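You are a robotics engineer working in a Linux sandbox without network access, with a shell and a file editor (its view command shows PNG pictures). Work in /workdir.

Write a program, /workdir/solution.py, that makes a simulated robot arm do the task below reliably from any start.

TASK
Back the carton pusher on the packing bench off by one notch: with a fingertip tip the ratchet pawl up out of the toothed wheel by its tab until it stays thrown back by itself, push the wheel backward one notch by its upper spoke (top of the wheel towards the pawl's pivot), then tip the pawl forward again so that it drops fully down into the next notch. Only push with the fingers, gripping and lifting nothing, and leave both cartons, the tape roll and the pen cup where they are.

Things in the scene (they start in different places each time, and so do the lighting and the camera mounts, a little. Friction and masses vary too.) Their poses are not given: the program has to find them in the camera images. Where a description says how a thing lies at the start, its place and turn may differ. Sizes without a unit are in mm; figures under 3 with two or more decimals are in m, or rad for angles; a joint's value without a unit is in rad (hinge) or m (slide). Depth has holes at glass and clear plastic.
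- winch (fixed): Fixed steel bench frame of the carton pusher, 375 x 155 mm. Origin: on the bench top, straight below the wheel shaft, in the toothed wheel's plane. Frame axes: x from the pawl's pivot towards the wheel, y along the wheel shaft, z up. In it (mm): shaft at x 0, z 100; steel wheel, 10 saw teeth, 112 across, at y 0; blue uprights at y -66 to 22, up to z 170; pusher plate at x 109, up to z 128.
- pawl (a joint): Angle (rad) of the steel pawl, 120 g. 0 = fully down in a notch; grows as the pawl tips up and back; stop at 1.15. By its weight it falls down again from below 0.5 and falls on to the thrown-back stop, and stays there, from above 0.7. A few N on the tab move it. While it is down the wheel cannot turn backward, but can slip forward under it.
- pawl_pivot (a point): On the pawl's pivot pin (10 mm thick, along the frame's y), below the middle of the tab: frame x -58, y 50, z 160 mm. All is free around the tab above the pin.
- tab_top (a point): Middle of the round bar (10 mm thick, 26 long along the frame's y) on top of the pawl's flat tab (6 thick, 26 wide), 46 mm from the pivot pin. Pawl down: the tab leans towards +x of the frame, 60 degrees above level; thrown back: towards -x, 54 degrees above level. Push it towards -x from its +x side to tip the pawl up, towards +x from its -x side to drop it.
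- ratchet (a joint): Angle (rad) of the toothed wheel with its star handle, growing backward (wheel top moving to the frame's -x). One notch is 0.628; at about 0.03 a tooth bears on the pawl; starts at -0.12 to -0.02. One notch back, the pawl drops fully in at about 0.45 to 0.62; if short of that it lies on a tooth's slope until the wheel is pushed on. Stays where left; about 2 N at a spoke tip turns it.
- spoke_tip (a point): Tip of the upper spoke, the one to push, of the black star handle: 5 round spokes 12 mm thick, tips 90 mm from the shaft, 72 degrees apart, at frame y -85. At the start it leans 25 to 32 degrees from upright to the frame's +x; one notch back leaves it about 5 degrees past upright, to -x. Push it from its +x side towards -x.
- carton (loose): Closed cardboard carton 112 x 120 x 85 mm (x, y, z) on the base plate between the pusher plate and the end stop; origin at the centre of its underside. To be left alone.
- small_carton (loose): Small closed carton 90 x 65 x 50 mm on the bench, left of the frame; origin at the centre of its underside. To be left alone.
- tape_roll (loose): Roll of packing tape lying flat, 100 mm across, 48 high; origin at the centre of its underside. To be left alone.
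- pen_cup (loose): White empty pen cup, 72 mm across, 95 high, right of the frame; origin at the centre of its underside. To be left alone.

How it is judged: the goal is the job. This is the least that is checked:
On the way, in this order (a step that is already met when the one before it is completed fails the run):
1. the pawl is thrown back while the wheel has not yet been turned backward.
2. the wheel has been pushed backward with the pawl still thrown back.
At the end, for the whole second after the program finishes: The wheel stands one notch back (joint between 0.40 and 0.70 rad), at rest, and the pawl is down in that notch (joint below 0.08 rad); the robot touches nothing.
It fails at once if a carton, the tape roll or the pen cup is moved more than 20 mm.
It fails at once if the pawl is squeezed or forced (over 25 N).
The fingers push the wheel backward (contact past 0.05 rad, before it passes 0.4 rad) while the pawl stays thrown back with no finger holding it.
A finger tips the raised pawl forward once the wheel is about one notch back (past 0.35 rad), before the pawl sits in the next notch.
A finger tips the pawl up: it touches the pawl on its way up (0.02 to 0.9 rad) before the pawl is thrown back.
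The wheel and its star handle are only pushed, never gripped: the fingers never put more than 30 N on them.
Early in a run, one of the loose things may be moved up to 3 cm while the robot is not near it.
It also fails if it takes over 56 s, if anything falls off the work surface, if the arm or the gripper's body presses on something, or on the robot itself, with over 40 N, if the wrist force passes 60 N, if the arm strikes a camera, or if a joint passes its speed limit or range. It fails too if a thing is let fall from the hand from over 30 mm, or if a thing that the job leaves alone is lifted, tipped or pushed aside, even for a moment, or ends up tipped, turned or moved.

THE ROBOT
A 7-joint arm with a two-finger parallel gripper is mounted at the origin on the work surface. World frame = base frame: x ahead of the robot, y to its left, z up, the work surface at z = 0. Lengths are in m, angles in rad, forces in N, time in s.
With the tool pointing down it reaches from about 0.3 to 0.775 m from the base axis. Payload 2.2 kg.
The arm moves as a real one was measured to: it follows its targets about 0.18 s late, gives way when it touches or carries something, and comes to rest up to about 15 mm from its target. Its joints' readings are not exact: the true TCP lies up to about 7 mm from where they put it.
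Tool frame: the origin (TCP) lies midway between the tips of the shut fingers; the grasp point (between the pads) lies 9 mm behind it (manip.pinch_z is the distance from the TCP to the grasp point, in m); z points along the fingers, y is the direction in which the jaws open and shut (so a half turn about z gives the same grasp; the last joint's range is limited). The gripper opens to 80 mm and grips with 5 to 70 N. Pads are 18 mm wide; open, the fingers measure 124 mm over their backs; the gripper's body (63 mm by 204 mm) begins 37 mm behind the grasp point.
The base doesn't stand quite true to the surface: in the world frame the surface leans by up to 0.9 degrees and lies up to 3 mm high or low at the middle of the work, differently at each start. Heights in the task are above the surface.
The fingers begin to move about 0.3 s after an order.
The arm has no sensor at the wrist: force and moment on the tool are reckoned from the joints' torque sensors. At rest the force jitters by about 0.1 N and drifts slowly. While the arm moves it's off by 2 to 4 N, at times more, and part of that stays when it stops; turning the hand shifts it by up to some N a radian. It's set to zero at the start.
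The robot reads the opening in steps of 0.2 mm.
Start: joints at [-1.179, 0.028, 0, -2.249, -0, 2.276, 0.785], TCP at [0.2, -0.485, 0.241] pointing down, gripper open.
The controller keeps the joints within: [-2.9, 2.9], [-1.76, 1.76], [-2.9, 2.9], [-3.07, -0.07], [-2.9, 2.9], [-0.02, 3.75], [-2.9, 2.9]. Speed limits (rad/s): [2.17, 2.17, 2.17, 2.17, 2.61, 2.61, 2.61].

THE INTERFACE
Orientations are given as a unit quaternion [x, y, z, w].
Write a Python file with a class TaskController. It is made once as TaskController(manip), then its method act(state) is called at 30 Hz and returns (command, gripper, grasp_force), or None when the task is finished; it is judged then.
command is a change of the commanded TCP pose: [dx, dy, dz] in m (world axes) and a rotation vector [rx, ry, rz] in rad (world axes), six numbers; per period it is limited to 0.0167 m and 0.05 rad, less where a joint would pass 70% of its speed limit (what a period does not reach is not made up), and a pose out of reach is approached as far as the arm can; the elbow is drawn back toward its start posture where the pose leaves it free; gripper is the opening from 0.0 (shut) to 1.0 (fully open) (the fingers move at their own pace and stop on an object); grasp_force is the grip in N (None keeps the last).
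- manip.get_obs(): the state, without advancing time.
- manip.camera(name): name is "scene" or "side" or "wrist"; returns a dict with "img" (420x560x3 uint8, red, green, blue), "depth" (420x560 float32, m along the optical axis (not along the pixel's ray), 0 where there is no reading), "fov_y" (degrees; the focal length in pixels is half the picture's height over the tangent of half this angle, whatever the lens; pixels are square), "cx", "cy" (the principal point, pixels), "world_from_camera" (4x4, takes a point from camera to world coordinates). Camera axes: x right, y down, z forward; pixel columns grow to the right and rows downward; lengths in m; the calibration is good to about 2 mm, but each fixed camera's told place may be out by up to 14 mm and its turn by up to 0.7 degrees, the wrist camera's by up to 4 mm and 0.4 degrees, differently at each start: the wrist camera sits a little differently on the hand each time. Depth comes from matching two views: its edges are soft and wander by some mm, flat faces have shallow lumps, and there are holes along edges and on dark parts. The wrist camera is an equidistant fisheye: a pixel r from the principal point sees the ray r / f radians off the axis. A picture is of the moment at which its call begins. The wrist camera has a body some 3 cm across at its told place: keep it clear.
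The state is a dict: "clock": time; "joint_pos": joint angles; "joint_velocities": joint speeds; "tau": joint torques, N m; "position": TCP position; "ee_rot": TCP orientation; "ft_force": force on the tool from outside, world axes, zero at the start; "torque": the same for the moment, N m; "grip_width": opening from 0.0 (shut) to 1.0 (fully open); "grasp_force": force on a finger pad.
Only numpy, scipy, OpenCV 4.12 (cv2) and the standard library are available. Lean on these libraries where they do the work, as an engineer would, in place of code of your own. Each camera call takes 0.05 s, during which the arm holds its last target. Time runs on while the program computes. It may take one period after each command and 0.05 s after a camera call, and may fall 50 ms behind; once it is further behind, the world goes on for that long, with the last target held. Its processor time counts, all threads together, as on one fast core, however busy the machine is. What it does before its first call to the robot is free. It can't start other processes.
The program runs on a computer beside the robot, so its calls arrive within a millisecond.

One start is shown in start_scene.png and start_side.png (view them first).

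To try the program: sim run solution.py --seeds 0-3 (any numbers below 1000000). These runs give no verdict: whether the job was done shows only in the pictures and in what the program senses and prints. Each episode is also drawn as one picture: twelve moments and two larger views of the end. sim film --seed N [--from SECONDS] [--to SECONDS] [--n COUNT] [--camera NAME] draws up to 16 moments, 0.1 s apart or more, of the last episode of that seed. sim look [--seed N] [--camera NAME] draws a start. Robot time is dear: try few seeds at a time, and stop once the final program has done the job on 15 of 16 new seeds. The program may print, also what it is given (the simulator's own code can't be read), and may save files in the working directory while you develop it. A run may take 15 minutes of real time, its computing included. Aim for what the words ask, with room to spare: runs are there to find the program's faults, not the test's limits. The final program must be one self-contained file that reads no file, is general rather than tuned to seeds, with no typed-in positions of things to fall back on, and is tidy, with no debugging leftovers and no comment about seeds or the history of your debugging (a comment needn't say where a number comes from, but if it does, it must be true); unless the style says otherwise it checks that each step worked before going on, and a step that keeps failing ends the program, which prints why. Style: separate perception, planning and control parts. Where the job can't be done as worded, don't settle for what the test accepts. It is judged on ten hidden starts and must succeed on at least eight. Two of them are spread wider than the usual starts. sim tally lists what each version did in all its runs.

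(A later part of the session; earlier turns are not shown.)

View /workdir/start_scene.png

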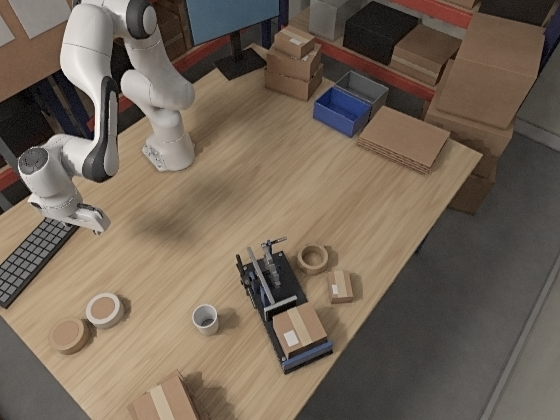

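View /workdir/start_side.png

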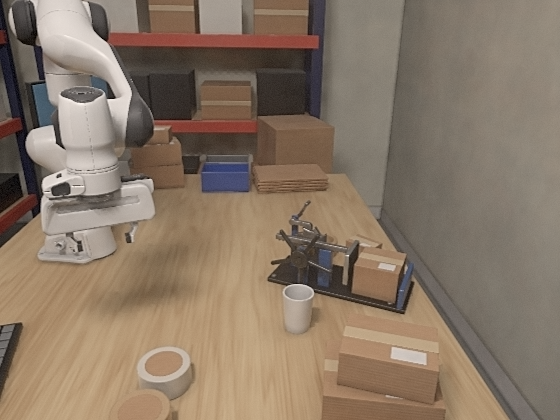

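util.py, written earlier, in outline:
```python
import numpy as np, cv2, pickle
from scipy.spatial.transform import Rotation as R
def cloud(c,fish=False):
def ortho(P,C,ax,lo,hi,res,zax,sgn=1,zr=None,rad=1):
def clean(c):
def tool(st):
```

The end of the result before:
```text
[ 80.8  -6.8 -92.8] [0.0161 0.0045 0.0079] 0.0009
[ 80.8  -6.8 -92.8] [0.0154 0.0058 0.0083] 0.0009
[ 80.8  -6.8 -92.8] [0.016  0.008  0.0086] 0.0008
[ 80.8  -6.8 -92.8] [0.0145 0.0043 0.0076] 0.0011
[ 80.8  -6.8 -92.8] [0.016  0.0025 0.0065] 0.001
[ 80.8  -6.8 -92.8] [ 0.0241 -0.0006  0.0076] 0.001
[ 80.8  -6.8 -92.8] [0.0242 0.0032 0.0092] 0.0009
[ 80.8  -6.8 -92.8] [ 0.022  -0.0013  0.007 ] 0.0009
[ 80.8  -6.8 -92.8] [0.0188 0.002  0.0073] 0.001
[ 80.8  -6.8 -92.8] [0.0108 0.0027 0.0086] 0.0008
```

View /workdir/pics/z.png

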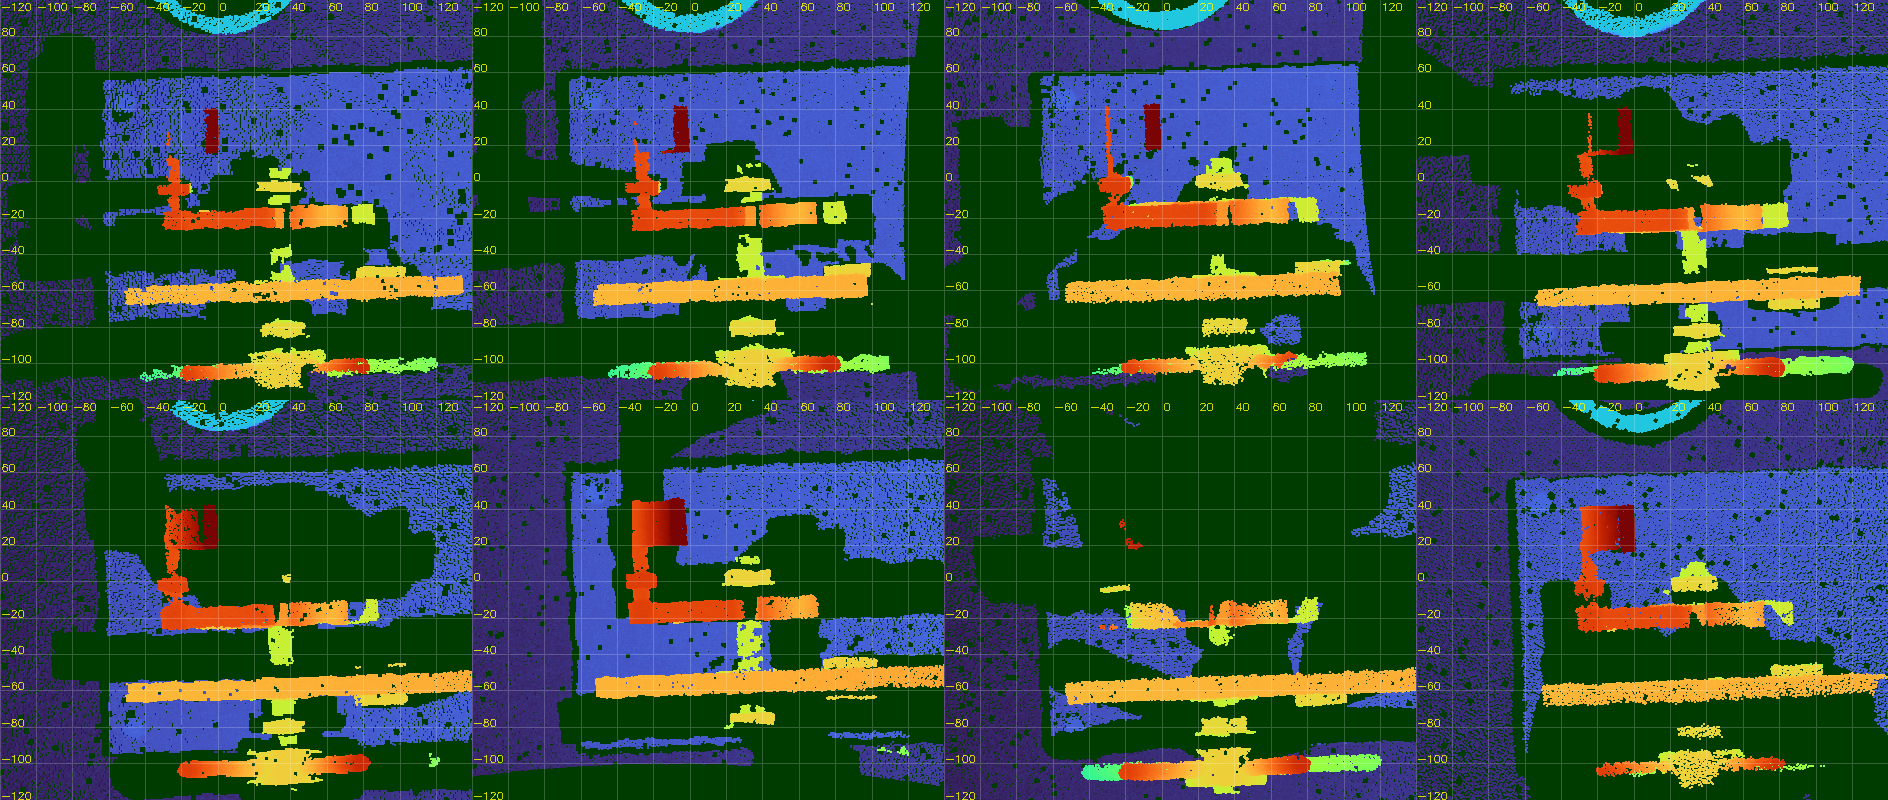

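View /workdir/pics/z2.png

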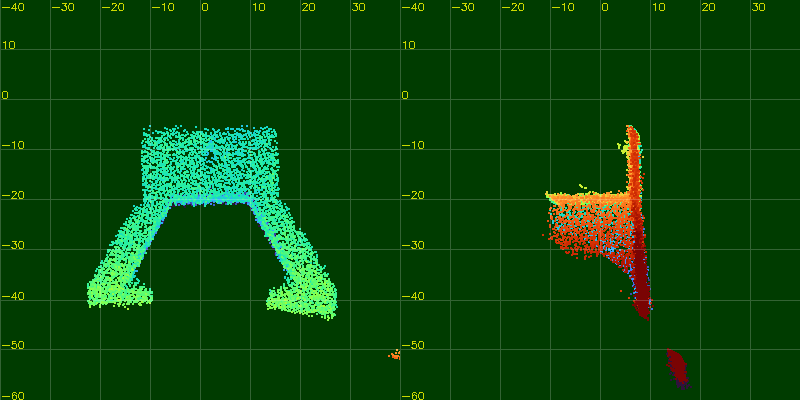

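```bash
cd /workdir; cat > a2.py <<'E'
from util import *
V,L=pickle.load(open('data/views0.pkl','rb'))
o=np.array([.595,-.005,0]);F=R.from_euler('z',np.radians(-27))
QQ=[];CC=[]
off={0:(33.5,-19),1:(33,-18.5),2:(32,-17),3:(33.5,-20.5),4:(34,-19),5:(34.5,-18.5),6:(33,-15.5),7:(32,-16.5),8:(33,-18),9:(35.5,-19.5)}
for i,v in enumerate(V):
    P,m=cloud(v,True);m=clean(v)
    T=tool(v['st']);Pt=(P[m]-T[:3,3])@T[:3,:3]
    Q=F.inv().apply(P[m]-o);C=v['img'][m]
    t=(abs(Q[:,2])<.02)&(abs(Q[:,1])>.1)&(np.hypot(Q[:,0],Q[:,1])<.3)
    A=np.c_[Q[t,:2],np.ones(t.sum())];w=np.linalg.lstsq(A,Q[t,2],rcond=None)[0]
    Q-=np.r_[off[i],0]/1000; Q[:,2]-=w[2]+w[0]*.033-w[1]*.018
    Q=R.from_rotvec([-w[1],w[0],0]).apply(Q);
    Q=R.from_euler('z',-2.4,degrees=True).apply(Q)
    k=Pt[:,2]>.004
    QQ.append(Q[k]);CC.append(C[k])
Q=np.vstack(QQ);C=np.vstack(CC)
lo,hi=(-.12,-.12),(.3,.1)
a=grid(ortho(Q,C,(0,1),lo,hi,.00045,2,zr=(0,.21)),lo,hi,.00045)
lo,hi=(-.12,-.01),(.3,.21)
r=[a]
for y0,y1 in ((-.11,-.075),(-.055,-.025),(-.012,.012),(.012,.07)):
    k=(Q[:,1]>y0)&(Q[:,1]<y1)
    r.append(grid(ortho(Q[k],C[k],(0,2),lo,hi,.00045,1,rad=2),lo,hi,.00045))
k=Q[:,0]<.09
r.append(grid(ortho(Q[k],C[k],(1,2),lo,hi,.00045,0),lo,hi,.00045))
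cv2.imwrite('pics/z.png',cv2.vconcat([cv2.hconcat(r[i:i+2]) for i in (0,2,4)]))
E
python3 a2.py
```

View /workdir/pics/z.png

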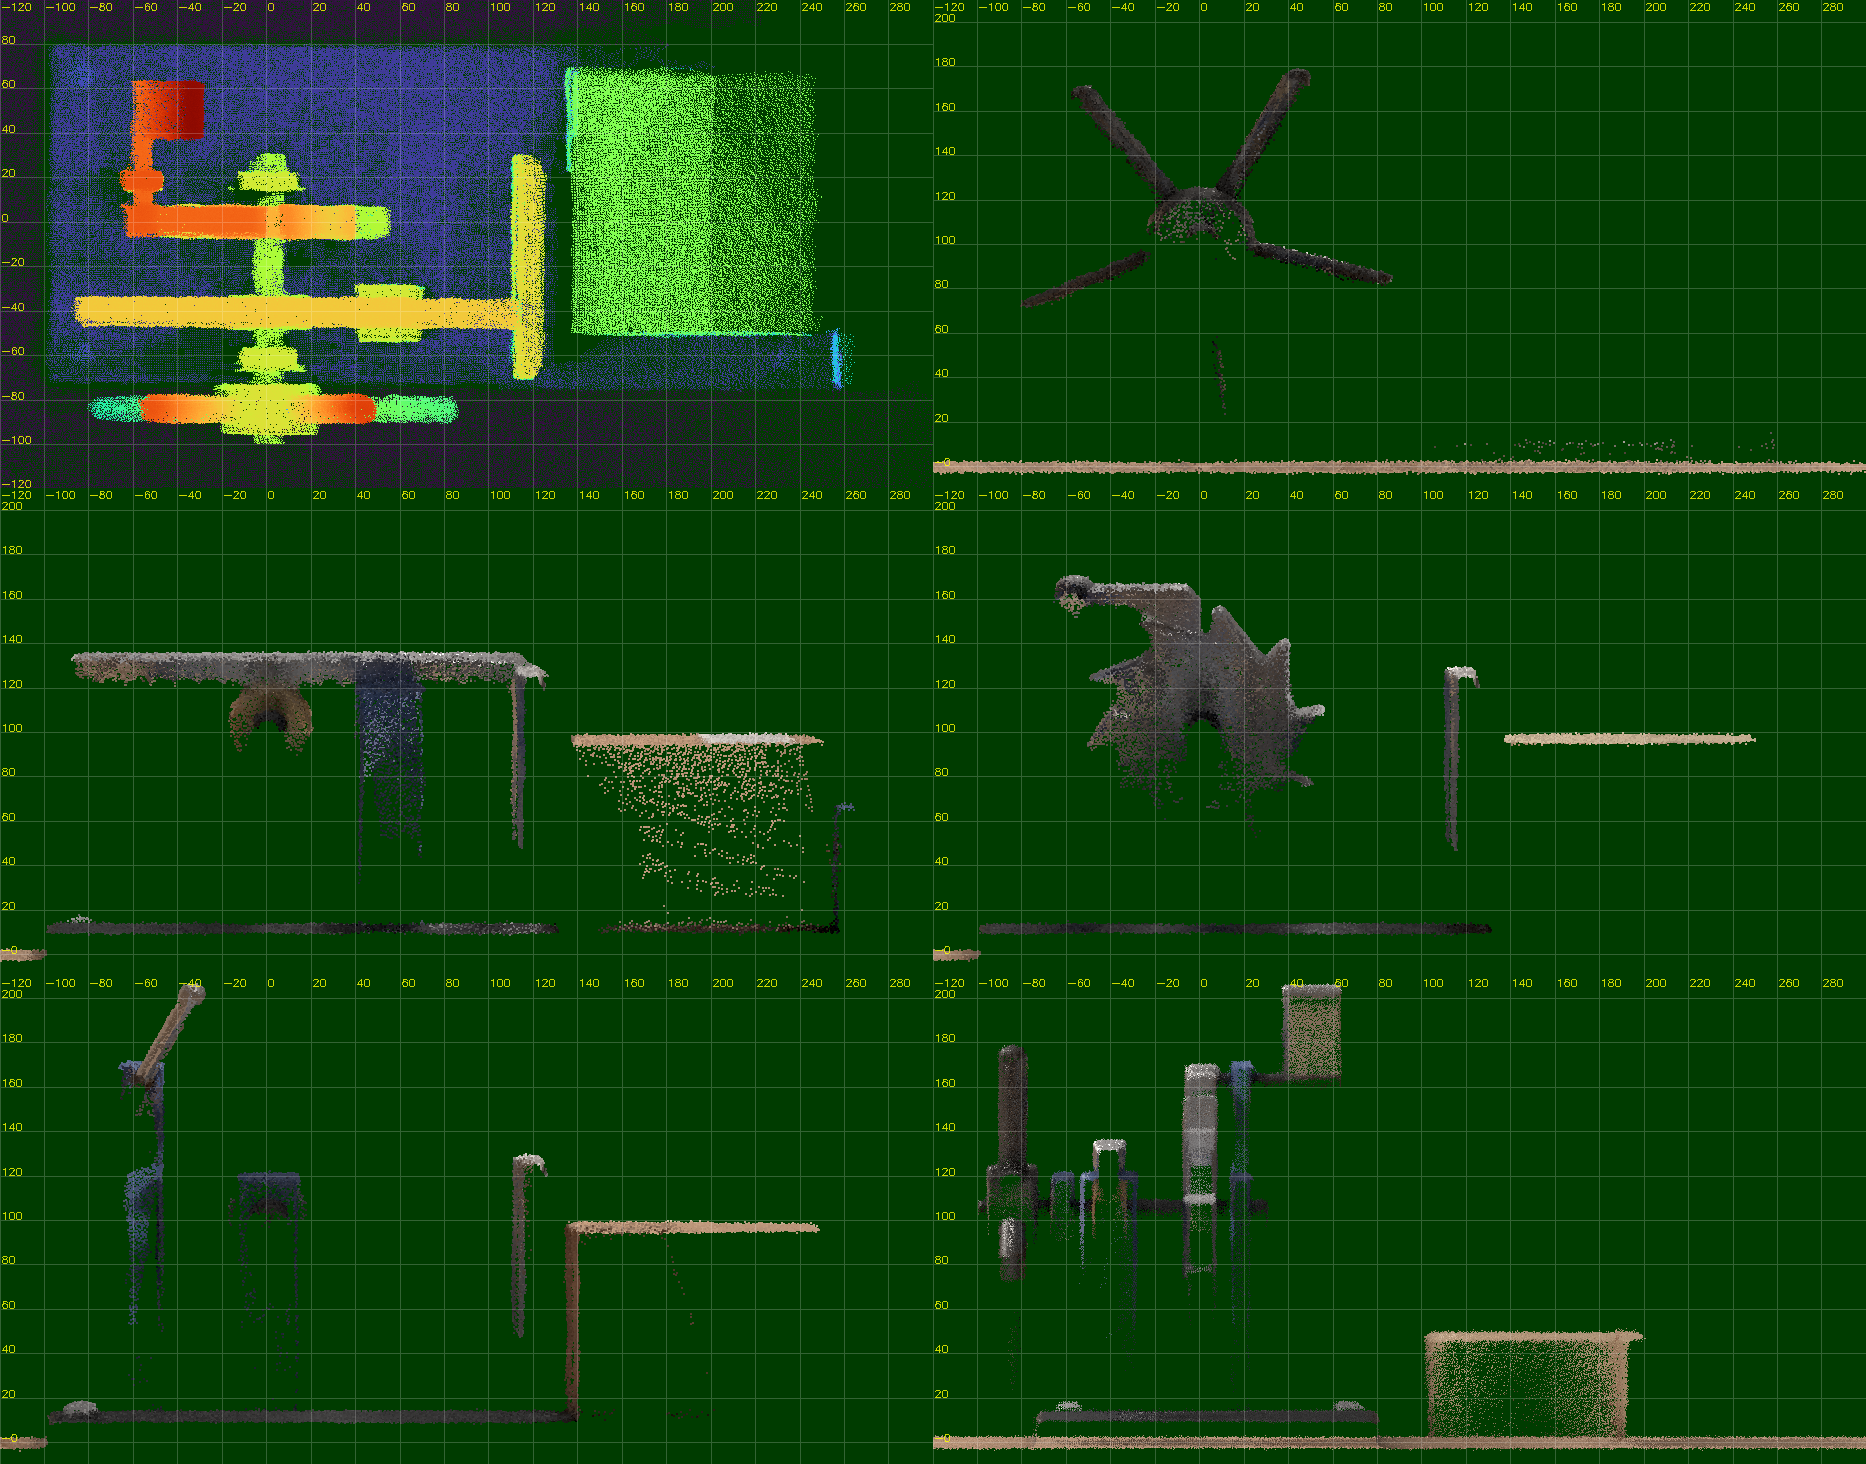

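```bash
cd /workdir; cat >> util.py <<'E'
def plot(t,series,W=1800,H=260):
    out=[]
    for name,Y in series:
        Y=np.asarray(Y).reshape(len(t),-1);im=np.full((H,W,3),255,np.uint8);lo,hi=Y.min(),Y.max()+1e-9
        fx=lambda x:(40+(x-t[0])/(t[-1]-t[0])*(W-50));fy=lambda y:(H-10-(y-lo)/(hi-lo)*(H-20))
        st=10**np.floor(np.log10((hi-lo)/2)); st*= 2 if (hi-lo)/st>10 else 1
        for y in np.arange(np.ceil(lo/st)*st,hi,st):
            cv2.line(im,(40,int(fy(y))),(W,int(fy(y))),(215,215,215));cv2.putText(im,f'{y:.3g}' if abs(y)>1e-9 else '0',(0,int(fy(y))+4),0,.4,(0,0,0))
        for x in range(int(t[0])+1,int(t[-1])+1):
            cv2.line(im,(int(fx(x)),0),(int(fx(x)),H),(215,215,215));cv2.putText(im,str(x),(int(fx(x)),H-2),0,.4,(0,0,0))
        for k in range(Y.shape[1]):
            cv2.polylines(im,[np.int32(np.c_[fx(t),fy(Y[:,k])])],False,[(0,0,255),(0,150,0),(255,0,0),(0,0,0),(200,0,200),(0,160,220),(200,200,0)][k],1,cv2.LINE_AA)
        cv2.putText(im,name,(50,15),0,.5,(0,0,0));out.append(im)
    cv2.imwrite('pics/z.png',cv2.vconcat(out))
E
python3 -c "
from util import *
V,L=pickle.load(open('data/views0.pkl','rb'))
L=L[110:520]
t=np.array([l[0]['clock'] for l in L]);p=np.array([l[0]['position'] for l in L]);c=np.array([l[1] for l in L])
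cd=np.c_[[np.interp(t-.18,t,c[:,i]) for i in range(3)]].T
plot(t,[('x',1000*np.c_[c[:,0],p[:,0]]),('y',1000*np.c_[c[:,1],p[:,1]]),('z',1000*np.c_[c[:,2],p[:,2]]),('err',1000*(p-cd)),('f',[l[0]['ft_force'] for l in L])])
"
```

View /workdir/pics/z.png

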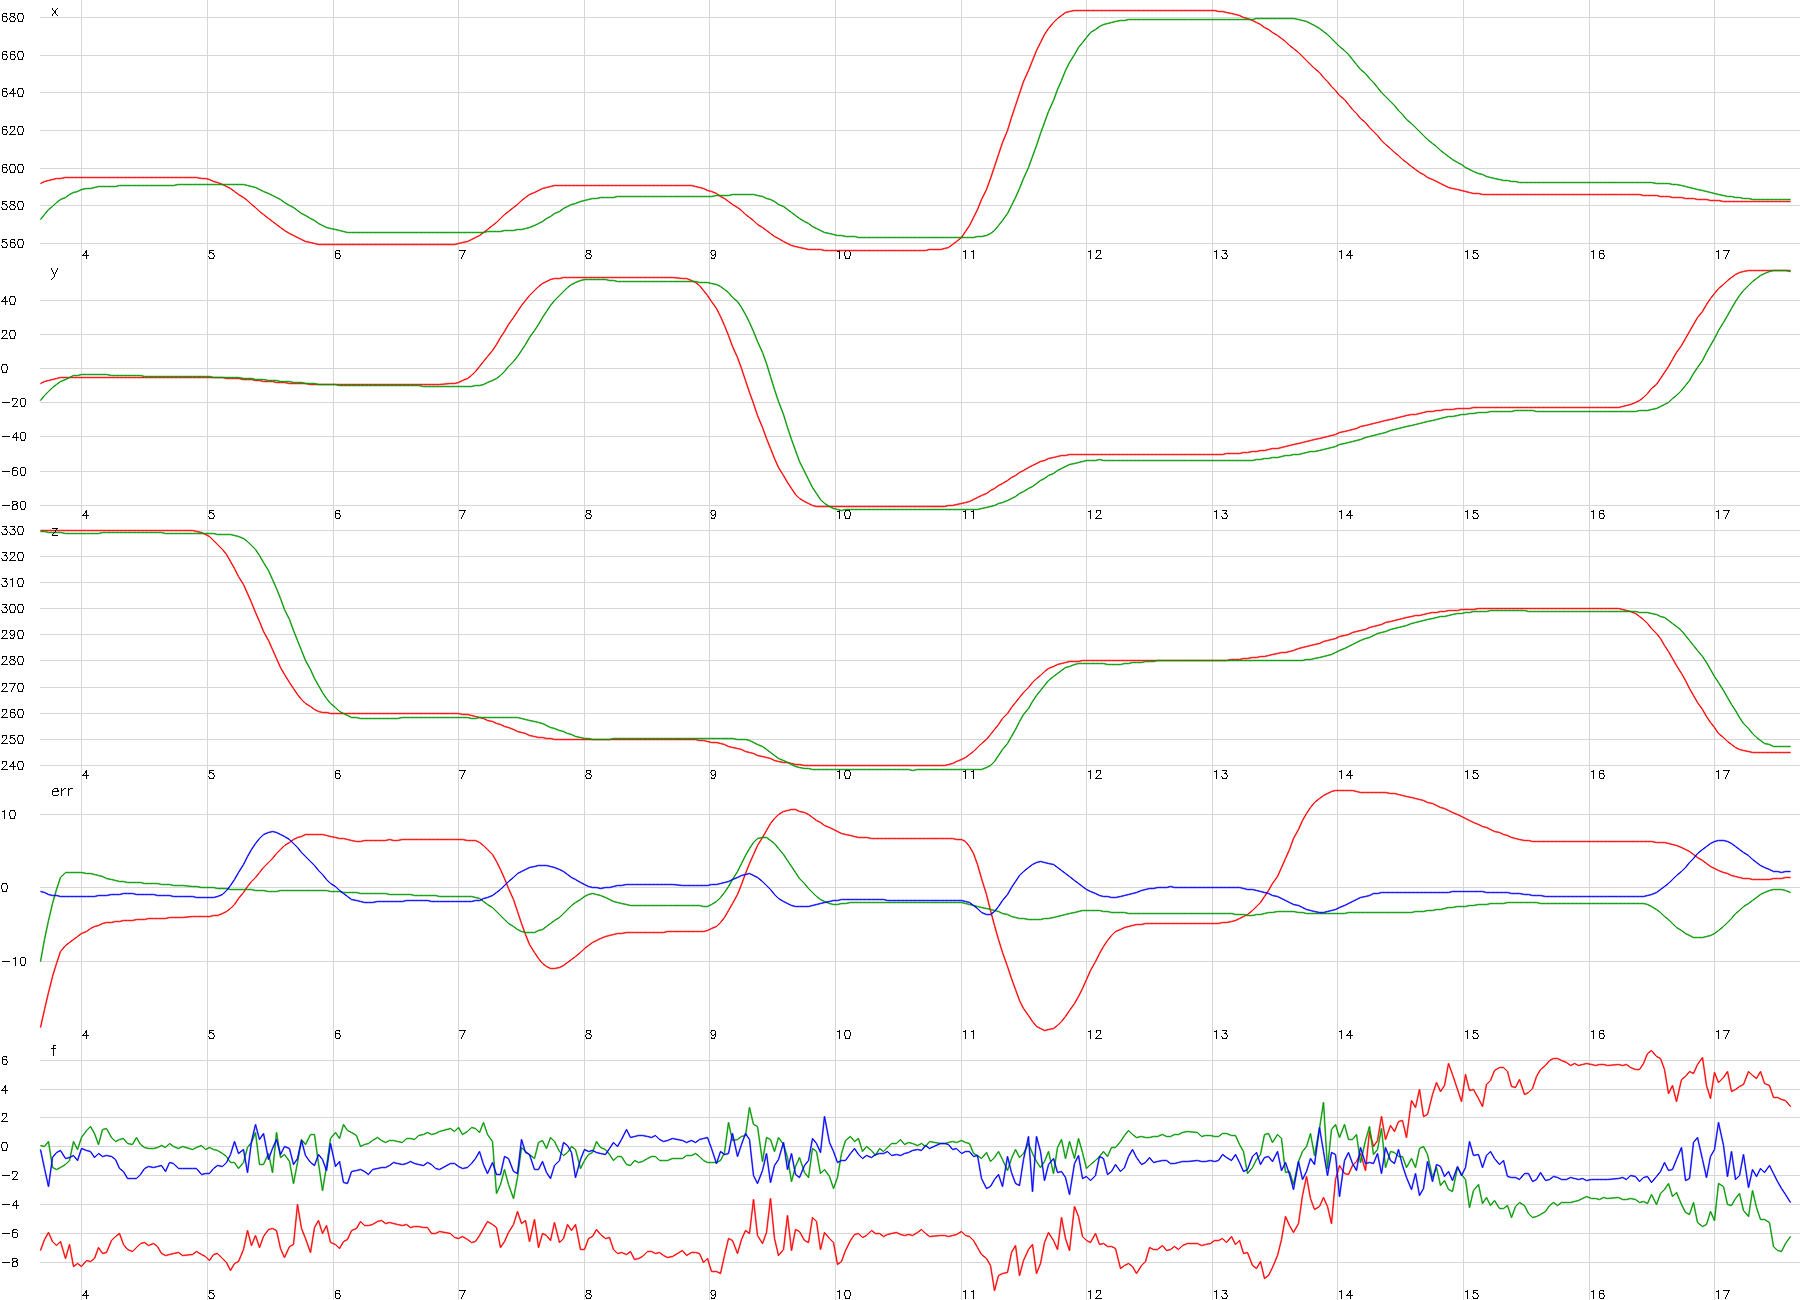

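```bash
cd /workdir; cat > solution.py <<'E'
"""Back the carton pusher off by one notch, pushing with the shut fingertips.

Perception fits a model of the mechanism to depth pictures, planning turns the
fitted state into fingertip strokes, and control follows them with an outer
position loop. After every stroke the wrist camera measures what it did.
Units are m, rad, N and s; "frame" coordinates are those of the bench frame.
"""
from collections import deque
from dataclasses import dataclass

import cv2
import numpy as np
from scipy.optimize import least_squares
from scipy.spatial.transform import Rotation

MM = 1e-3


class StepFailed(Exception):
    """A step cannot be completed; the message says why."""


@dataclass
class Pose:
    rot: Rotation
    pos: np.ndarray

    def to_world(self, points):
        return np.asarray(points) @ self.rot.as_matrix().T + self.pos

    def to_local(self, points):
        return (np.asarray(points) - self.pos) @ self.rot.as_matrix()


# ------------------------------------------------------------------ model
# Shapes in frame coordinates. The functions give signed distances to them.

SHAFT = np.array([0, 0, 100]) * MM
PIVOT = np.array([-58, 0, 160]) * MM
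TAB_Y, TAB_LENGTH, TAB_RADIUS = 50 * MM, 46 * MM, 5 * MM
TAB_ELEVATION = np.radians(60)      # above level, pawl down
STAR_Y, SPOKE_RADIUS = -85 * MM, 6 * MM
SPOKE_LENGTH = 84 * MM              # to the centre of the rounded tip
SPOKE_ELEVATION = np.radians(65.5)  # of the upper spoke, wheel at 0
SPOKE_PITCH = 2 * np.pi / 5
WHEEL_START = -0.07

FIXED_BOXES = np.array([            # lower corner, upper corner
    [[-100, -75, 0], [275, 80, 12]],        # base plate
    [[-105, -46, 123], [110, -34, 135]],    # rack
    [[39, -52, 12], [69, -28, 120]],        # rack guide
    [[-13, 14, 12], [13, 22, 120]],         # shaft uprights
    [[-13, -66, 12], [13, -58, 120]],
    [[-67, 14, 120], [-49, 22, 170]],       # pawl upright
]) * MM
FIXED_RODS = [                      # centre, radius, half length along y
    (SHAFT + [0, -35 * MM, 0], 8 * MM, 65 * MM),
    (SHAFT + [0, STAR_Y, 0], 23 * MM, 10 * MM),
    (PIVOT + [0, 28 * MM, 0], 5 * MM, 35 * MM),
]
WHEEL_DISC = (SHAFT, 56 * MM, 7 * MM)
PUSHER_AND_CARTON = np.array([
    [[109, -70, 45], [121, 30, 128]],
    [[136, -55, 12], [248, 65, 97]],
]) * MM


def box_distance(points, low, high):
    q = np.abs(points - (low + high) / 2) - (high - low) / 2
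    x, y, z = q.T
    outside = np.sqrt(np.maximum(x, 0) ** 2 + np.maximum(y, 0) ** 2 + np.maximum(z, 0) ** 2)
    return outside + np.minimum(np.maximum(np.maximum(x, y), z), 0)


def rod_distance(points, centre, radius, half_length):
    x, y, z = (points - centre).T
    radial, axial = np.hypot(x, z) - radius, np.abs(y) - half_length
    outside = np.hypot(np.maximum(radial, 0), np.maximum(axial, 0))
    return outside + np.minimum(np.maximum(radial, axial), 0)


def fixed_distance(points):
    return np.min([points[:, 2]]
                  + [box_distance(points, *box) for box in FIXED_BOXES]
                  + [rod_distance(points, *rod) for rod in FIXED_RODS], axis=0)


def pawl_distance(points, pawl):
    def turned(elevation):
        c, s = np.cos(elevation), np.sin(elevation)
        return (points - PIVOT) @ np.array([[c, 0, -s], [0, 1, 0], [s, 0, c]])

    tab = turned(TAB_ELEVATION + pawl)
    return np.min([
        box_distance(turned(pawl), np.array([0, -7, -5]) * MM, np.array([56, 7, 5]) * MM),
        box_distance(tab, np.array([0, 37, -3]) * MM, np.array([46, 63, 3]) * MM),
        rod_distance(tab, np.array([TAB_LENGTH, TAB_Y, 0]), TAB_RADIUS, 13 * MM),
    ], axis=0)


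def star_distance(points, wheel):
    x, y, z = (points - SHAFT).T
    off = (np.arctan2(z, x) - SPOKE_ELEVATION - wheel + SPOKE_PITCH / 2) % SPOKE_PITCH - SPOKE_PITCH / 2
    radius = np.hypot(x, z)
    beyond = np.maximum(radius * np.cos(off) - SPOKE_LENGTH, 0)
    return np.sqrt(beyond ** 2 + (radius * np.sin(off)) ** 2 + (y - STAR_Y) ** 2) - SPOKE_RADIUS


def model_distance(points, pawl, wheel):
    return np.min([fixed_distance(points), pawl_distance(points, pawl),
                   star_distance(points, wheel)], axis=0)


def tab_top(pawl):
    angle = TAB_ELEVATION + pawl
    return PIVOT + [TAB_LENGTH * np.cos(angle), TAB_Y, TAB_LENGTH * np.sin(angle)]


def spoke_tip(wheel):
    angle = SPOKE_ELEVATION + wheel
    return SHAFT + [SPOKE_LENGTH * np.cos(angle), STAR_Y, SPOKE_LENGTH * np.sin(angle)]


# ------------------------------------------------------------- perception

PAD_HALF_WIDTH = 9 * MM


@dataclass
class Mechanism:
    frame: Pose
    pawl: float
    wheel: float


def point_cloud(picture, fisheye):
    """World points of a depth picture; for the wrist camera, without the soft edges."""
    depth = picture["depth"]
    valid = depth > 0
    if fisheye:
        valid &= cv2.morphologyEx(depth, cv2.MORPH_GRADIENT, np.ones((3, 3), np.uint8)) < 6 * MM
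    rows, cols = np.nonzero(valid)
    focal = depth.shape[0] / 2 / np.tan(np.radians(picture["fov_y"]) / 2)
    u, v = (cols - picture["cx"]) / focal, (rows - picture["cy"]) / focal
    if fisheye:
        angle = np.maximum(np.hypot(u, v), 1e-9)
        stretch = np.tan(angle) / angle
        u, v = u * stretch, v * stretch
    z = depth[valid]
    camera = picture["world_from_camera"]
    return np.column_stack([u * z, v * z, z]) @ camera[:3, :3].T + camera[:3, 3]


def thinned(points, count):
    return points[::len(points) // count + 1]


def bench_plane(points):
    """Coefficients of the bench top, z = a x + b y + c."""
    near = thinned(points[np.abs(points[:, 2]) < 0.05], 3000)
    if len(near) < 200:
        raise StepFailed("the bench top is not in view")
    design = np.column_stack([near[:, :2], np.ones(len(near))])
    plane = np.array([0, 0, np.median(near[:, 2])])
    for tolerance in np.array([20, 10, 5, 4]) * MM:
        keep = np.abs(design @ plane - near[:, 2]) < tolerance
        plane = np.linalg.lstsq(design[keep], near[keep, 2], rcond=None)[0]
    return plane


class FrameFinder:
    """Finds the frame roughly, by matching top views of height slices to the model's."""

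    CELL = 5 * MM
    HALF = 56                       # template half size, cells
    SLICES = np.array([[80, 110], [110, 145], [145, 210]]) * MM
    YAWS = np.radians(np.arange(-90, 91, 4))

    def __init__(self):
        axis = np.arange(-self.HALF, self.HALF + 1) * self.CELL
        x, y = (a.ravel() for a in np.meshgrid(axis, axis))
        footprint = (x > -0.12) & (x < 0.275) & (y > -0.12) & (y < 0.09)
        upright = []
        for low, high in self.SLICES:
            gap = np.min([self._start_distance(np.column_stack([x, y, np.full_like(x, z)]))
                          for z in np.arange(low, high, self.CELL)], axis=0)
            reward = np.exp(-(np.maximum(gap, 0) / (7 * MM)) ** 2) - 0.5
            upright.append((reward * footprint).reshape(len(axis), -1))
        upright = np.dstack(upright).astype(np.float32)
        self.templates = [
            cv2.warpAffine(upright, cv2.getRotationMatrix2D((self.HALF, self.HALF), -np.degrees(yaw), 1),
                           upright.shape[:2])
            for yaw in self.YAWS]

    @staticmethod
    def _start_distance(points):
        return np.min([model_distance(points, 0.0, WHEEL_START), rod_distance(points, *WHEEL_DISC)]
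                      + [box_distance(points, *box) for box in PUSHER_AND_CARTON], axis=0)

    def find(self, points, low, high):
        """The best frame pose whose origin lies between the xy corners low and high."""
        low, high = (np.asarray(low) - self.HALF * self.CELL, np.asarray(high) + self.HALF * self.CELL)
        points = points[np.all((points[:, :2] > low) & (points[:, :2] < high), axis=1)]
        plane = bench_plane(points)
        height = points[:, 2] - points[:, :2] @ plane[:2] - plane[2]
        cells = np.rint((points[:, :2] - low) / self.CELL).astype(int)
        width, length = np.rint((high - low) / self.CELL).astype(int) + 1
        slices = np.zeros((length, width, len(self.SLICES)), np.float32)
        for k, (bottom, top) in enumerate(self.SLICES):
            inside = cells[(height > bottom) & (height < top)]
            slices[inside[:, 1], inside[:, 0], k] = 1
        matches = [cv2.minMaxLoc(cv2.matchTemplate(slices, template, cv2.TM_CCORR))
                   for template in self.templates]
        best = int(np.argmax([match[1] for match in matches]))
        if matches[best][1] < 30:
            raise StepFailed("nothing in view looks like the carton pusher")
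        xy = low + (np.array(matches[best][3]) + self.HALF) * self.CELL
        return Pose(Rotation.from_euler("z", self.YAWS[best]), np.r_[xy, xy @ plane[:2] + plane[2]])


def best_angle(distance, points, angles):
    """The joint angle at which most points lie on the part."""
    points = thinned(points, 400)
    support = [np.exp(-(distance(points, angle) / (4 * MM)) ** 2).sum() for angle in angles]
    return angles[int(np.argmax(support))]


def fit_mechanism(points, guess):
    """Frame pose and both joint angles, from wrist camera points and a rough pose."""
    local = guess.to_local(points)
    local = local[np.all((local > [-0.11, -0.11, -0.02]) & (local < [0.09, 0.10, 0.225]), axis=1)]
    local = local[rod_distance(local, *WHEEL_DISC) > 5 * MM]    # its teeth are not modelled
    x, y, z = local.T
    on_tab = (np.abs(y - TAB_Y) < 20 * MM) & (z > PIVOT[2] + 12 * MM)
    on_star = (np.abs(y - STAR_Y) < 14 * MM) & (np.hypot(x, z - SHAFT[2]) > 32 * MM) & (z > 0.05)
    rest = ~on_tab & ~on_star
    tab, star = thinned(local[on_tab], 250), thinned(local[on_star], 500)
    if len(tab) < 30 or len(star) < 60:
        raise StepFailed("the pawl's tab or the star handle is not in view")
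    sample = np.vstack([tab, star, thinned(local[rest & (z > 0.06)], 1000),
                        thinned(local[rest & (z < 0.025)], 300)])

    def corrected(params):
        return Pose(Rotation.from_rotvec(params[:3]), params[3:6])

    def residuals(params):
        return model_distance(corrected(params).to_local(sample), *params[6:])

    params = np.r_[np.zeros(6),
                   best_angle(pawl_distance, tab, np.arange(-0.1, 1.3, 0.05)),
                   best_angle(star_distance, star, np.arange(-0.3, 0.95, 0.04))]
    for noise in (4 * MM, 1.2 * MM):
        params = least_squares(residuals, params, loss="cauchy", f_scale=noise, x_scale="jac",
                               ftol=1e-3, max_nfev=12).x
    agrees = np.abs(residuals(params)) < 2.5 * MM
    parts = np.split(agrees, [len(tab), len(tab) + len(star)])
    if min(part.mean() for part in parts) < 0.65:
        raise StepFailed("the wrist picture does not match the mechanism")
    change = corrected(params)
    return Mechanism(Pose(guess.rot * change.rot, guess.to_world(change.pos)), *params[6:])


def fingertip_offset(tool_points):
    """Where the wrist camera sees the TCP, in tool coordinates: its mounting error."""
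    x, y, z = tool_points.T
    pads = tool_points[(np.abs(x) < 0.02) & (np.abs(y) < 0.025) & (z > -0.03) & (z < 0.01)]
    if len(pads) < 500:
        raise StepFailed("the wrist camera does not see the shut fingertips")
    tip = np.percentile(pads[:, 2], 99.5)
    face = pads[pads[:, 2] > tip - 10 * MM]
    return np.array([np.median(face[:, 0]) - PAD_HALF_WIDTH,
                     np.percentile(face[:, 1], [2, 98]).mean(),
                     tip + 1 * MM])         # the edge filter trims the tip


class Eyes:
    def __init__(self, manip):
        self.manip = manip
        self.finder = FrameFinder()

    def rough_frame(self, camera):
        """The frame's pose from a fixed camera, searched for within the arm's reach."""
        return self.finder.find(point_cloud(self.manip.camera(camera), False), (0.3, -0.4), (0.8, 0.4))

    def measure(self, guess, search=False):
        """The mechanism as the wrist camera sees it, referred to the fingertips."""
        state = self.manip.get_obs()
        tool = Pose(Rotation.from_quat(state["ee_rot"]), np.array(state["position"]))
        points = tool.to_local(point_cloud(self.manip.camera("wrist"), True))
        points = points - fingertip_offset(points)
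        points = tool.to_world(points[points[:, 2] > 8 * MM])
        if search:
            guess = self.finder.find(points, guess.pos[:2] - 0.06, guess.pos[:2] + 0.06)
        return fit_mechanism(points, guess)


# --------------------------------------------------------------- planning
# Paths are those of the point between the pads, in frame coordinates.

SURVEY_POINT = np.array([-30, -10, 310]) * MM
LOOK_POINT = np.array([-50, -10, 258]) * MM
TRAVEL_HEIGHT = 250 * MM
STANDOFF = 14 * MM

PAWL_THROW = 0.90       # past the balance point, short of the stop
PAWL_RELEASE = 0.27     # past the balance point, short of the teeth
PAWL_IS_BACK = 1.0
PAWL_IS_FORWARD = 0.5
PAWL_IS_DOWN = 0.06
WHEEL_GOAL = 0.535      # middle of the range in which the pawl drops in
WHEEL_TOLERANCE = 0.045

# Rolling the hand lifts the end of its body clear of the thrown-back pawl.
SPOKE_ROLL = np.radians(15)


@dataclass
class Stroke:
    push: np.ndarray        # from a standoff beside the part to the end of the push
    retreat: np.ndarray     # back from the part
    roll: float


def hand_rotation(frame, roll=0.0):
    """Fingers down, with the flat side of the shut pads facing along the frame's x."""
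    return frame.rot * Rotation.from_euler("x", np.pi + roll)


def plan_stroke(knob, radius, start, goal, roll=0.0):
    """Carry the round knob at knob(angle) from the angle start to the angle goal."""
    side = np.array([np.sign(goal - start), 0, 0])
    arc = np.array([knob(angle) for angle in np.linspace(start, goal, 12)])
    arc += side * (radius + PAD_HALF_WIDTH)
    return Stroke(np.vstack([arc[0] + side * STANDOFF, arc]), arc[-1] + side * STANDOFF, roll)


def plan_pawl(mechanism, goal):
    return plan_stroke(tab_top, TAB_RADIUS, mechanism.pawl, goal)


def plan_wheel(mechanism):
    return plan_stroke(spoke_tip, SPOKE_RADIUS, mechanism.wheel, WHEEL_GOAL, SPOKE_ROLL)


def above(point):
    return np.r_[point[:2], TRAVEL_HEIGHT]


# ---------------------------------------------------------------- control

PERIOD = 1 / 30


class Arm:
    """Moves the point between the pads. The motions are generators of pose commands."""

    LAG = 8                 # periods by which the arm trails its target
    GAIN = 2.5              # of the integral action against joint friction, 1/s
    MAX_TRIM = 18 * MM
    TURN_SPEED = 0.6
    FORCE_LIMIT = 13.0

    def __init__(self, state, pinch_z):
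        self.pads_in_tool = np.array([0, 0, -pinch_z])
        self.state = state
        self.rot = Rotation.from_quat(state["ee_rot"])
        self.tcp_target = np.array(state["position"])
        self.goal = self.position
        self.history = deque([self.goal] * self.LAG, maxlen=self.LAG)
        self.trim = np.zeros(3)
        self.forces = deque([np.array(state["ft_force"])], maxlen=4)

    def update(self, state):
        self.state = state
        self.forces.append(np.array(state["ft_force"]))

    @property
    def position(self):
        return self.state["position"] + Rotation.from_quat(self.state["ee_rot"]).apply(self.pads_in_tool)

    @property
    def force(self):
        return np.mean(self.forces, axis=0)

    def _command(self, goal, rot, correct):
        if correct:
            error = self.history[0] - self.position
            self.trim = np.clip(self.trim + self.GAIN * PERIOD * error, -self.MAX_TRIM, self.MAX_TRIM)
        self.history.append(goal)
        tcp_target = goal + self.trim - rot.apply(self.pads_in_tool)
        command = np.r_[tcp_target - self.tcp_target, (rot * self.rot.inv()).as_rotvec()]
        self.goal, self.rot, self.tcp_target = goal, rot, tcp_target
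        return command

    def move(self, path, rot, speed, correct=True):
        """Follow a polyline at the mean speed given, starting and ending smoothly."""
        path = np.vstack([self.goal, path])
        along = np.r_[0, np.cumsum(np.linalg.norm(np.diff(path, axis=0), axis=1))]
        first = self.rot
        turn = (rot * first.inv()).as_rotvec()
        duration = max(along[-1] / speed, np.linalg.norm(turn) / self.TURN_SPEED, 0.4)
        for time in np.linspace(0, 1, int(duration / PERIOD) + 1)[1:]:
            share = time ** 2 * (3 - 2 * time)
            goal = np.array([np.interp(share * along[-1], along, axis) for axis in path.T])
            yield self._command(goal, Rotation.from_rotvec(share * turn) * first, correct)

    def settle(self, tolerance, timeout, axes=np.eye(3)):
        """Wait until the error along the given axes is within tolerance."""
        for _ in range(int(timeout / PERIOD)):
            if np.linalg.norm(axes @ (self.goal - self.position)) < tolerance:
                return
            yield self._command(self.goal, self.rot, True)

    def come_to_rest(self):
        for count in range(int(1.2 / PERIOD)):
            if count > self.LAG and np.abs(self.state["joint_velocities"]).max() < 0.015:
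                return
            yield self._command(self.goal, self.rot, False)

    def guarded(self, motion):
        """Run a motion; on too much force, yield to it and return False."""
        baseline = self.force
        for command in motion:
            yield command
            if np.linalg.norm(self.force - baseline) > self.FORCE_LIMIT:
                self.trim = np.zeros(3)
                self.history.extend([self.position] * self.LAG)
                yield from self.move([self.position], self.rot, 0.1, correct=False)
                return False
        return True


# ------------------------------------------------------------------- task

class TaskController:
    ATTEMPTS = 3
    LAST_STROKE_START = 45.0    # leaves time to finish it within the time limit
    GRIP_FORCE = 20.0

    def __init__(self, manip):
        self.manip = manip
        self.eyes = Eyes(manip)
        self.arm = None
        self.mechanism = None
        self.steps = self.run()

    def act(self, state):
        if self.arm is None:
            self.arm = Arm(state, self.manip.pinch_z)
        self.arm.update(state)
        try:
            return next(self.steps), 0.0, self.GRIP_FORCE
        except StopIteration:
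            print("Done: the wheel is one notch back and the pawl is down.")
        except StepFailed as failure:
            print(f"Stopped: {failure}.")
        return None

    def run(self):
        yield from self.locate()
        yield from self.achieve("throw the pawl back", lambda m: m.pawl > PAWL_IS_BACK,
                                lambda m: plan_pawl(m, PAWL_THROW))
        yield from self.achieve("push the wheel one notch back",
                                lambda m: abs(m.wheel - WHEEL_GOAL) < WHEEL_TOLERANCE, plan_wheel)
        yield from self.achieve("tip the pawl forward", lambda m: m.pawl < PAWL_IS_FORWARD,
                                lambda m: plan_pawl(m, PAWL_RELEASE))
        yield from self.achieve("seat the pawl in the next notch",
                                lambda m: m.pawl < PAWL_IS_DOWN and 0.42 < m.wheel < 0.68, plan_wheel)

    def locate(self):
        """Find the frame with a fixed camera, then with the wrist camera from above it."""
        for camera in ("scene", "side"):
            try:
                frame = self.eyes.rough_frame(camera)
                yield from self.arm.move([frame.to_world(SURVEY_POINT)], hand_rotation(frame), 0.22, correct=False)
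                yield from self.arm.come_to_rest()
                self.mechanism = self.eyes.measure(frame, search=True)
                break
            except StepFailed as failure:
                print(f"Search from the {camera} camera failed: {failure}.")
        else:
            raise StepFailed("could not find the carton pusher")
        yield from self.look()

    def look(self):
        """Measure the mechanism from close by, shifting the view if that fails."""
        frame = self.mechanism.frame
        for shift in np.array([[0, 0, 0], [-15, -10, 15], [10, 10, 30]]) * MM:
            yield from self.arm.move([frame.to_world(LOOK_POINT + shift)], hand_rotation(frame), 0.12, correct=False)
            yield from self.arm.come_to_rest()
            try:
                self.mechanism = self.eyes.measure(frame)
            except StepFailed as failure:
                print(f"Look failed: {failure}.")
                continue
            print(f"{self.arm.state['clock']:4.1f} s: pawl {self.mechanism.pawl:.3f}, wheel {self.mechanism.wheel:.3f}")
            return
        raise StepFailed("could not measure the mechanism")

    def achieve(self, name, is_done, plan):
        """Make strokes until the camera confirms the step."""
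        attempts = 0
        while not is_done(self.mechanism):
            if attempts == self.ATTEMPTS:
                raise StepFailed(f"could not {name} in {attempts} attempts")
            if self.arm.state["clock"] > self.LAST_STROKE_START:
                raise StepFailed(f"no time left to {name}")
            attempts += 1
            yield from self.perform(plan(self.mechanism))
            yield from self.look()

    def perform(self, stroke):
        """Come down beside the part, push it, back away and rise."""
        arm, frame = self.arm, self.mechanism.frame
        rot = hand_rotation(frame, stroke.roll)
        axes = frame.rot.as_matrix().T

        def descend():
            yield from arm.move([frame.to_world(stroke.push[0])], rot, 0.055)
            yield from arm.settle(2.5 * MM, 0.8, axes[1:])

        def push():
            yield from arm.move(frame.to_world(stroke.push[1:]), rot, 0.025)
            yield from arm.settle(1 * MM, 1.2, axes[:1])

        yield from arm.move([frame.to_world(above(stroke.push[0]))], rot, 0.11)
        yield from arm.settle(4 * MM, 1.0)
        if not (yield from arm.guarded(descend())):
            print("The fingers met something on the way down.")
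        else:
            if not (yield from arm.guarded(push())):
                print("The push met too much resistance.")
            yield from arm.move([arm.goal + frame.rot.apply(stroke.retreat - stroke.push[-1])], rot, 0.035)
            yield from arm.settle(8 * MM, 0.6, axes[:1])
        yield from arm.move([frame.to_world(above(frame.to_local(arm.goal)))], rot, 0.08)
        yield from arm.settle(12 * MM, 0.5, axes[2:])
E
cat > t1.py <<'E'
import time,pickle
from solution import *
cv2.setNumThreads(1)
t=time.time();ff=FrameFinder();print(time.time()-t)
for k in range(6):
    d=pickle.load(open(f'data/start{k}.pkl','rb'))
    for n in('scene','side'):
        t=time.process_time();f=ff.find(point_cloud(d[n],False),(0.3,-0.4),(0.8,0.4));print(k,n,f.pos.round(3),f.rot.as_euler('xyz',degrees=True).round(1),round(time.process_time()-t,2))
V,L=pickle.load(open('data/views0.pkl','rb'))
class M:
    def get_obs(s):return s.v['st']
    def camera(s,n):return s.v
m=M();e=Eyes(m);g=Pose(Rotation.from_euler('z',-.47),np.array([.595,-.005,0]))
for v in V:
    m.v=v;t=time.process_time()
    st=v['st'];tool=Pose(Rotation.from_quat(st['ee_rot']),st['position']);print((fingertip_offset(tool.to_local(point_cloud(v,True)))*1000).round(1),end=' ')
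    try:
        r=e.measure(g,True);print((r.frame.pos*1000).round(1),r.frame.rot.as_euler('xyz',degrees=True).round(1),round(r.pawl,3),round(r.wheel,3),round(time.process_time()-t,2))
    except StepFailed as x:print(x)
E
OMP_NUM_THREADS=1 python3 t1.py
```

```text
0.1331491470336914
0 scene [ 0.605 -0.025  0.02 ] [  0.   0. -26.] 0.26
0 side [ 0.61  -0.03   0.001] [  0.   0. -22.] 0.26
1 scene [ 0.595  0.085 -0.005] [ 0.  0. -2.] 0.26
1 side [ 0.59   0.075 -0.009] [ 0.  0. -2.] 0.24
2 scene [ 0.61  -0.105 -0.003] [ 0.  0. -2.] 0.26
2 side [ 0.625 -0.11   0.001] [ 0.  0. -2.] 0.25
3 scene [ 0.49   0.01  -0.014] [ 0.  0. 14.] 0.25
3 side [ 0.5    0.015 -0.019] [ 0.  0. 14.] 0.25
4 scene [0.5   0.005 0.013] [  0.   0. -22.] 0.26
4 side [0.505 0.    0.005] [  0.   0. -22.] 0.26
5 scene [ 0.48   0.08  -0.001] [ 0.  0. 10.] 0.22
5 side [0.48  0.085 0.011] [ 0.  0. 10.] 0.22
[-2.3  1.9 -5.1] [620.4 -37.1   3.1] [  0.2  -0.9 -25.1] 0.004 -0.124 0.22
[-2.2  1.8 -4.9] [619.4 -35.3   3.5] [  0.3  -0.9 -24.9] 0.004 -0.126 0.22
[-2.3  1.9 -5. ] [620.1 -35.    3.9] [  0.4  -0.9 -24.9] 0.002 -0.128 0.21
[-2.3  1.8 -5. ] [618.2 -35.7   2.6] [  0.2  -0.8 -24.8] 0.004 -0.125 0.22
[-2.3  1.9 -5. ] [619.3 -37.    1.7] [  0.2  -0.8 -24.9] 0.001 -0.124 0.23
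[-2.3  1.9 -5.2] [620.4 -39.5   3.1] [ -0.2  -1.2 -25. ] 0.002 -0.125 0.23
[-2.3  1.9 -5. ] the pawl's tab or the star handle is not in view
[-2.3  1.9 -4.9] [618.  -39.5   2. ] [ -0.7  -1.1 -24.9] 0.029 -0.123 0.23
[-2.3  1.8 -5.1] [619.1 -38.8   2.3] [ -0.2  -1.  -25.3] 0.011 -0.125 0.24
[-2.3  1.9 -5.1] [618.3 -35.6   3.7] [  0.2  -0.6 -25.2] 0.004 -0.131 0.25
```

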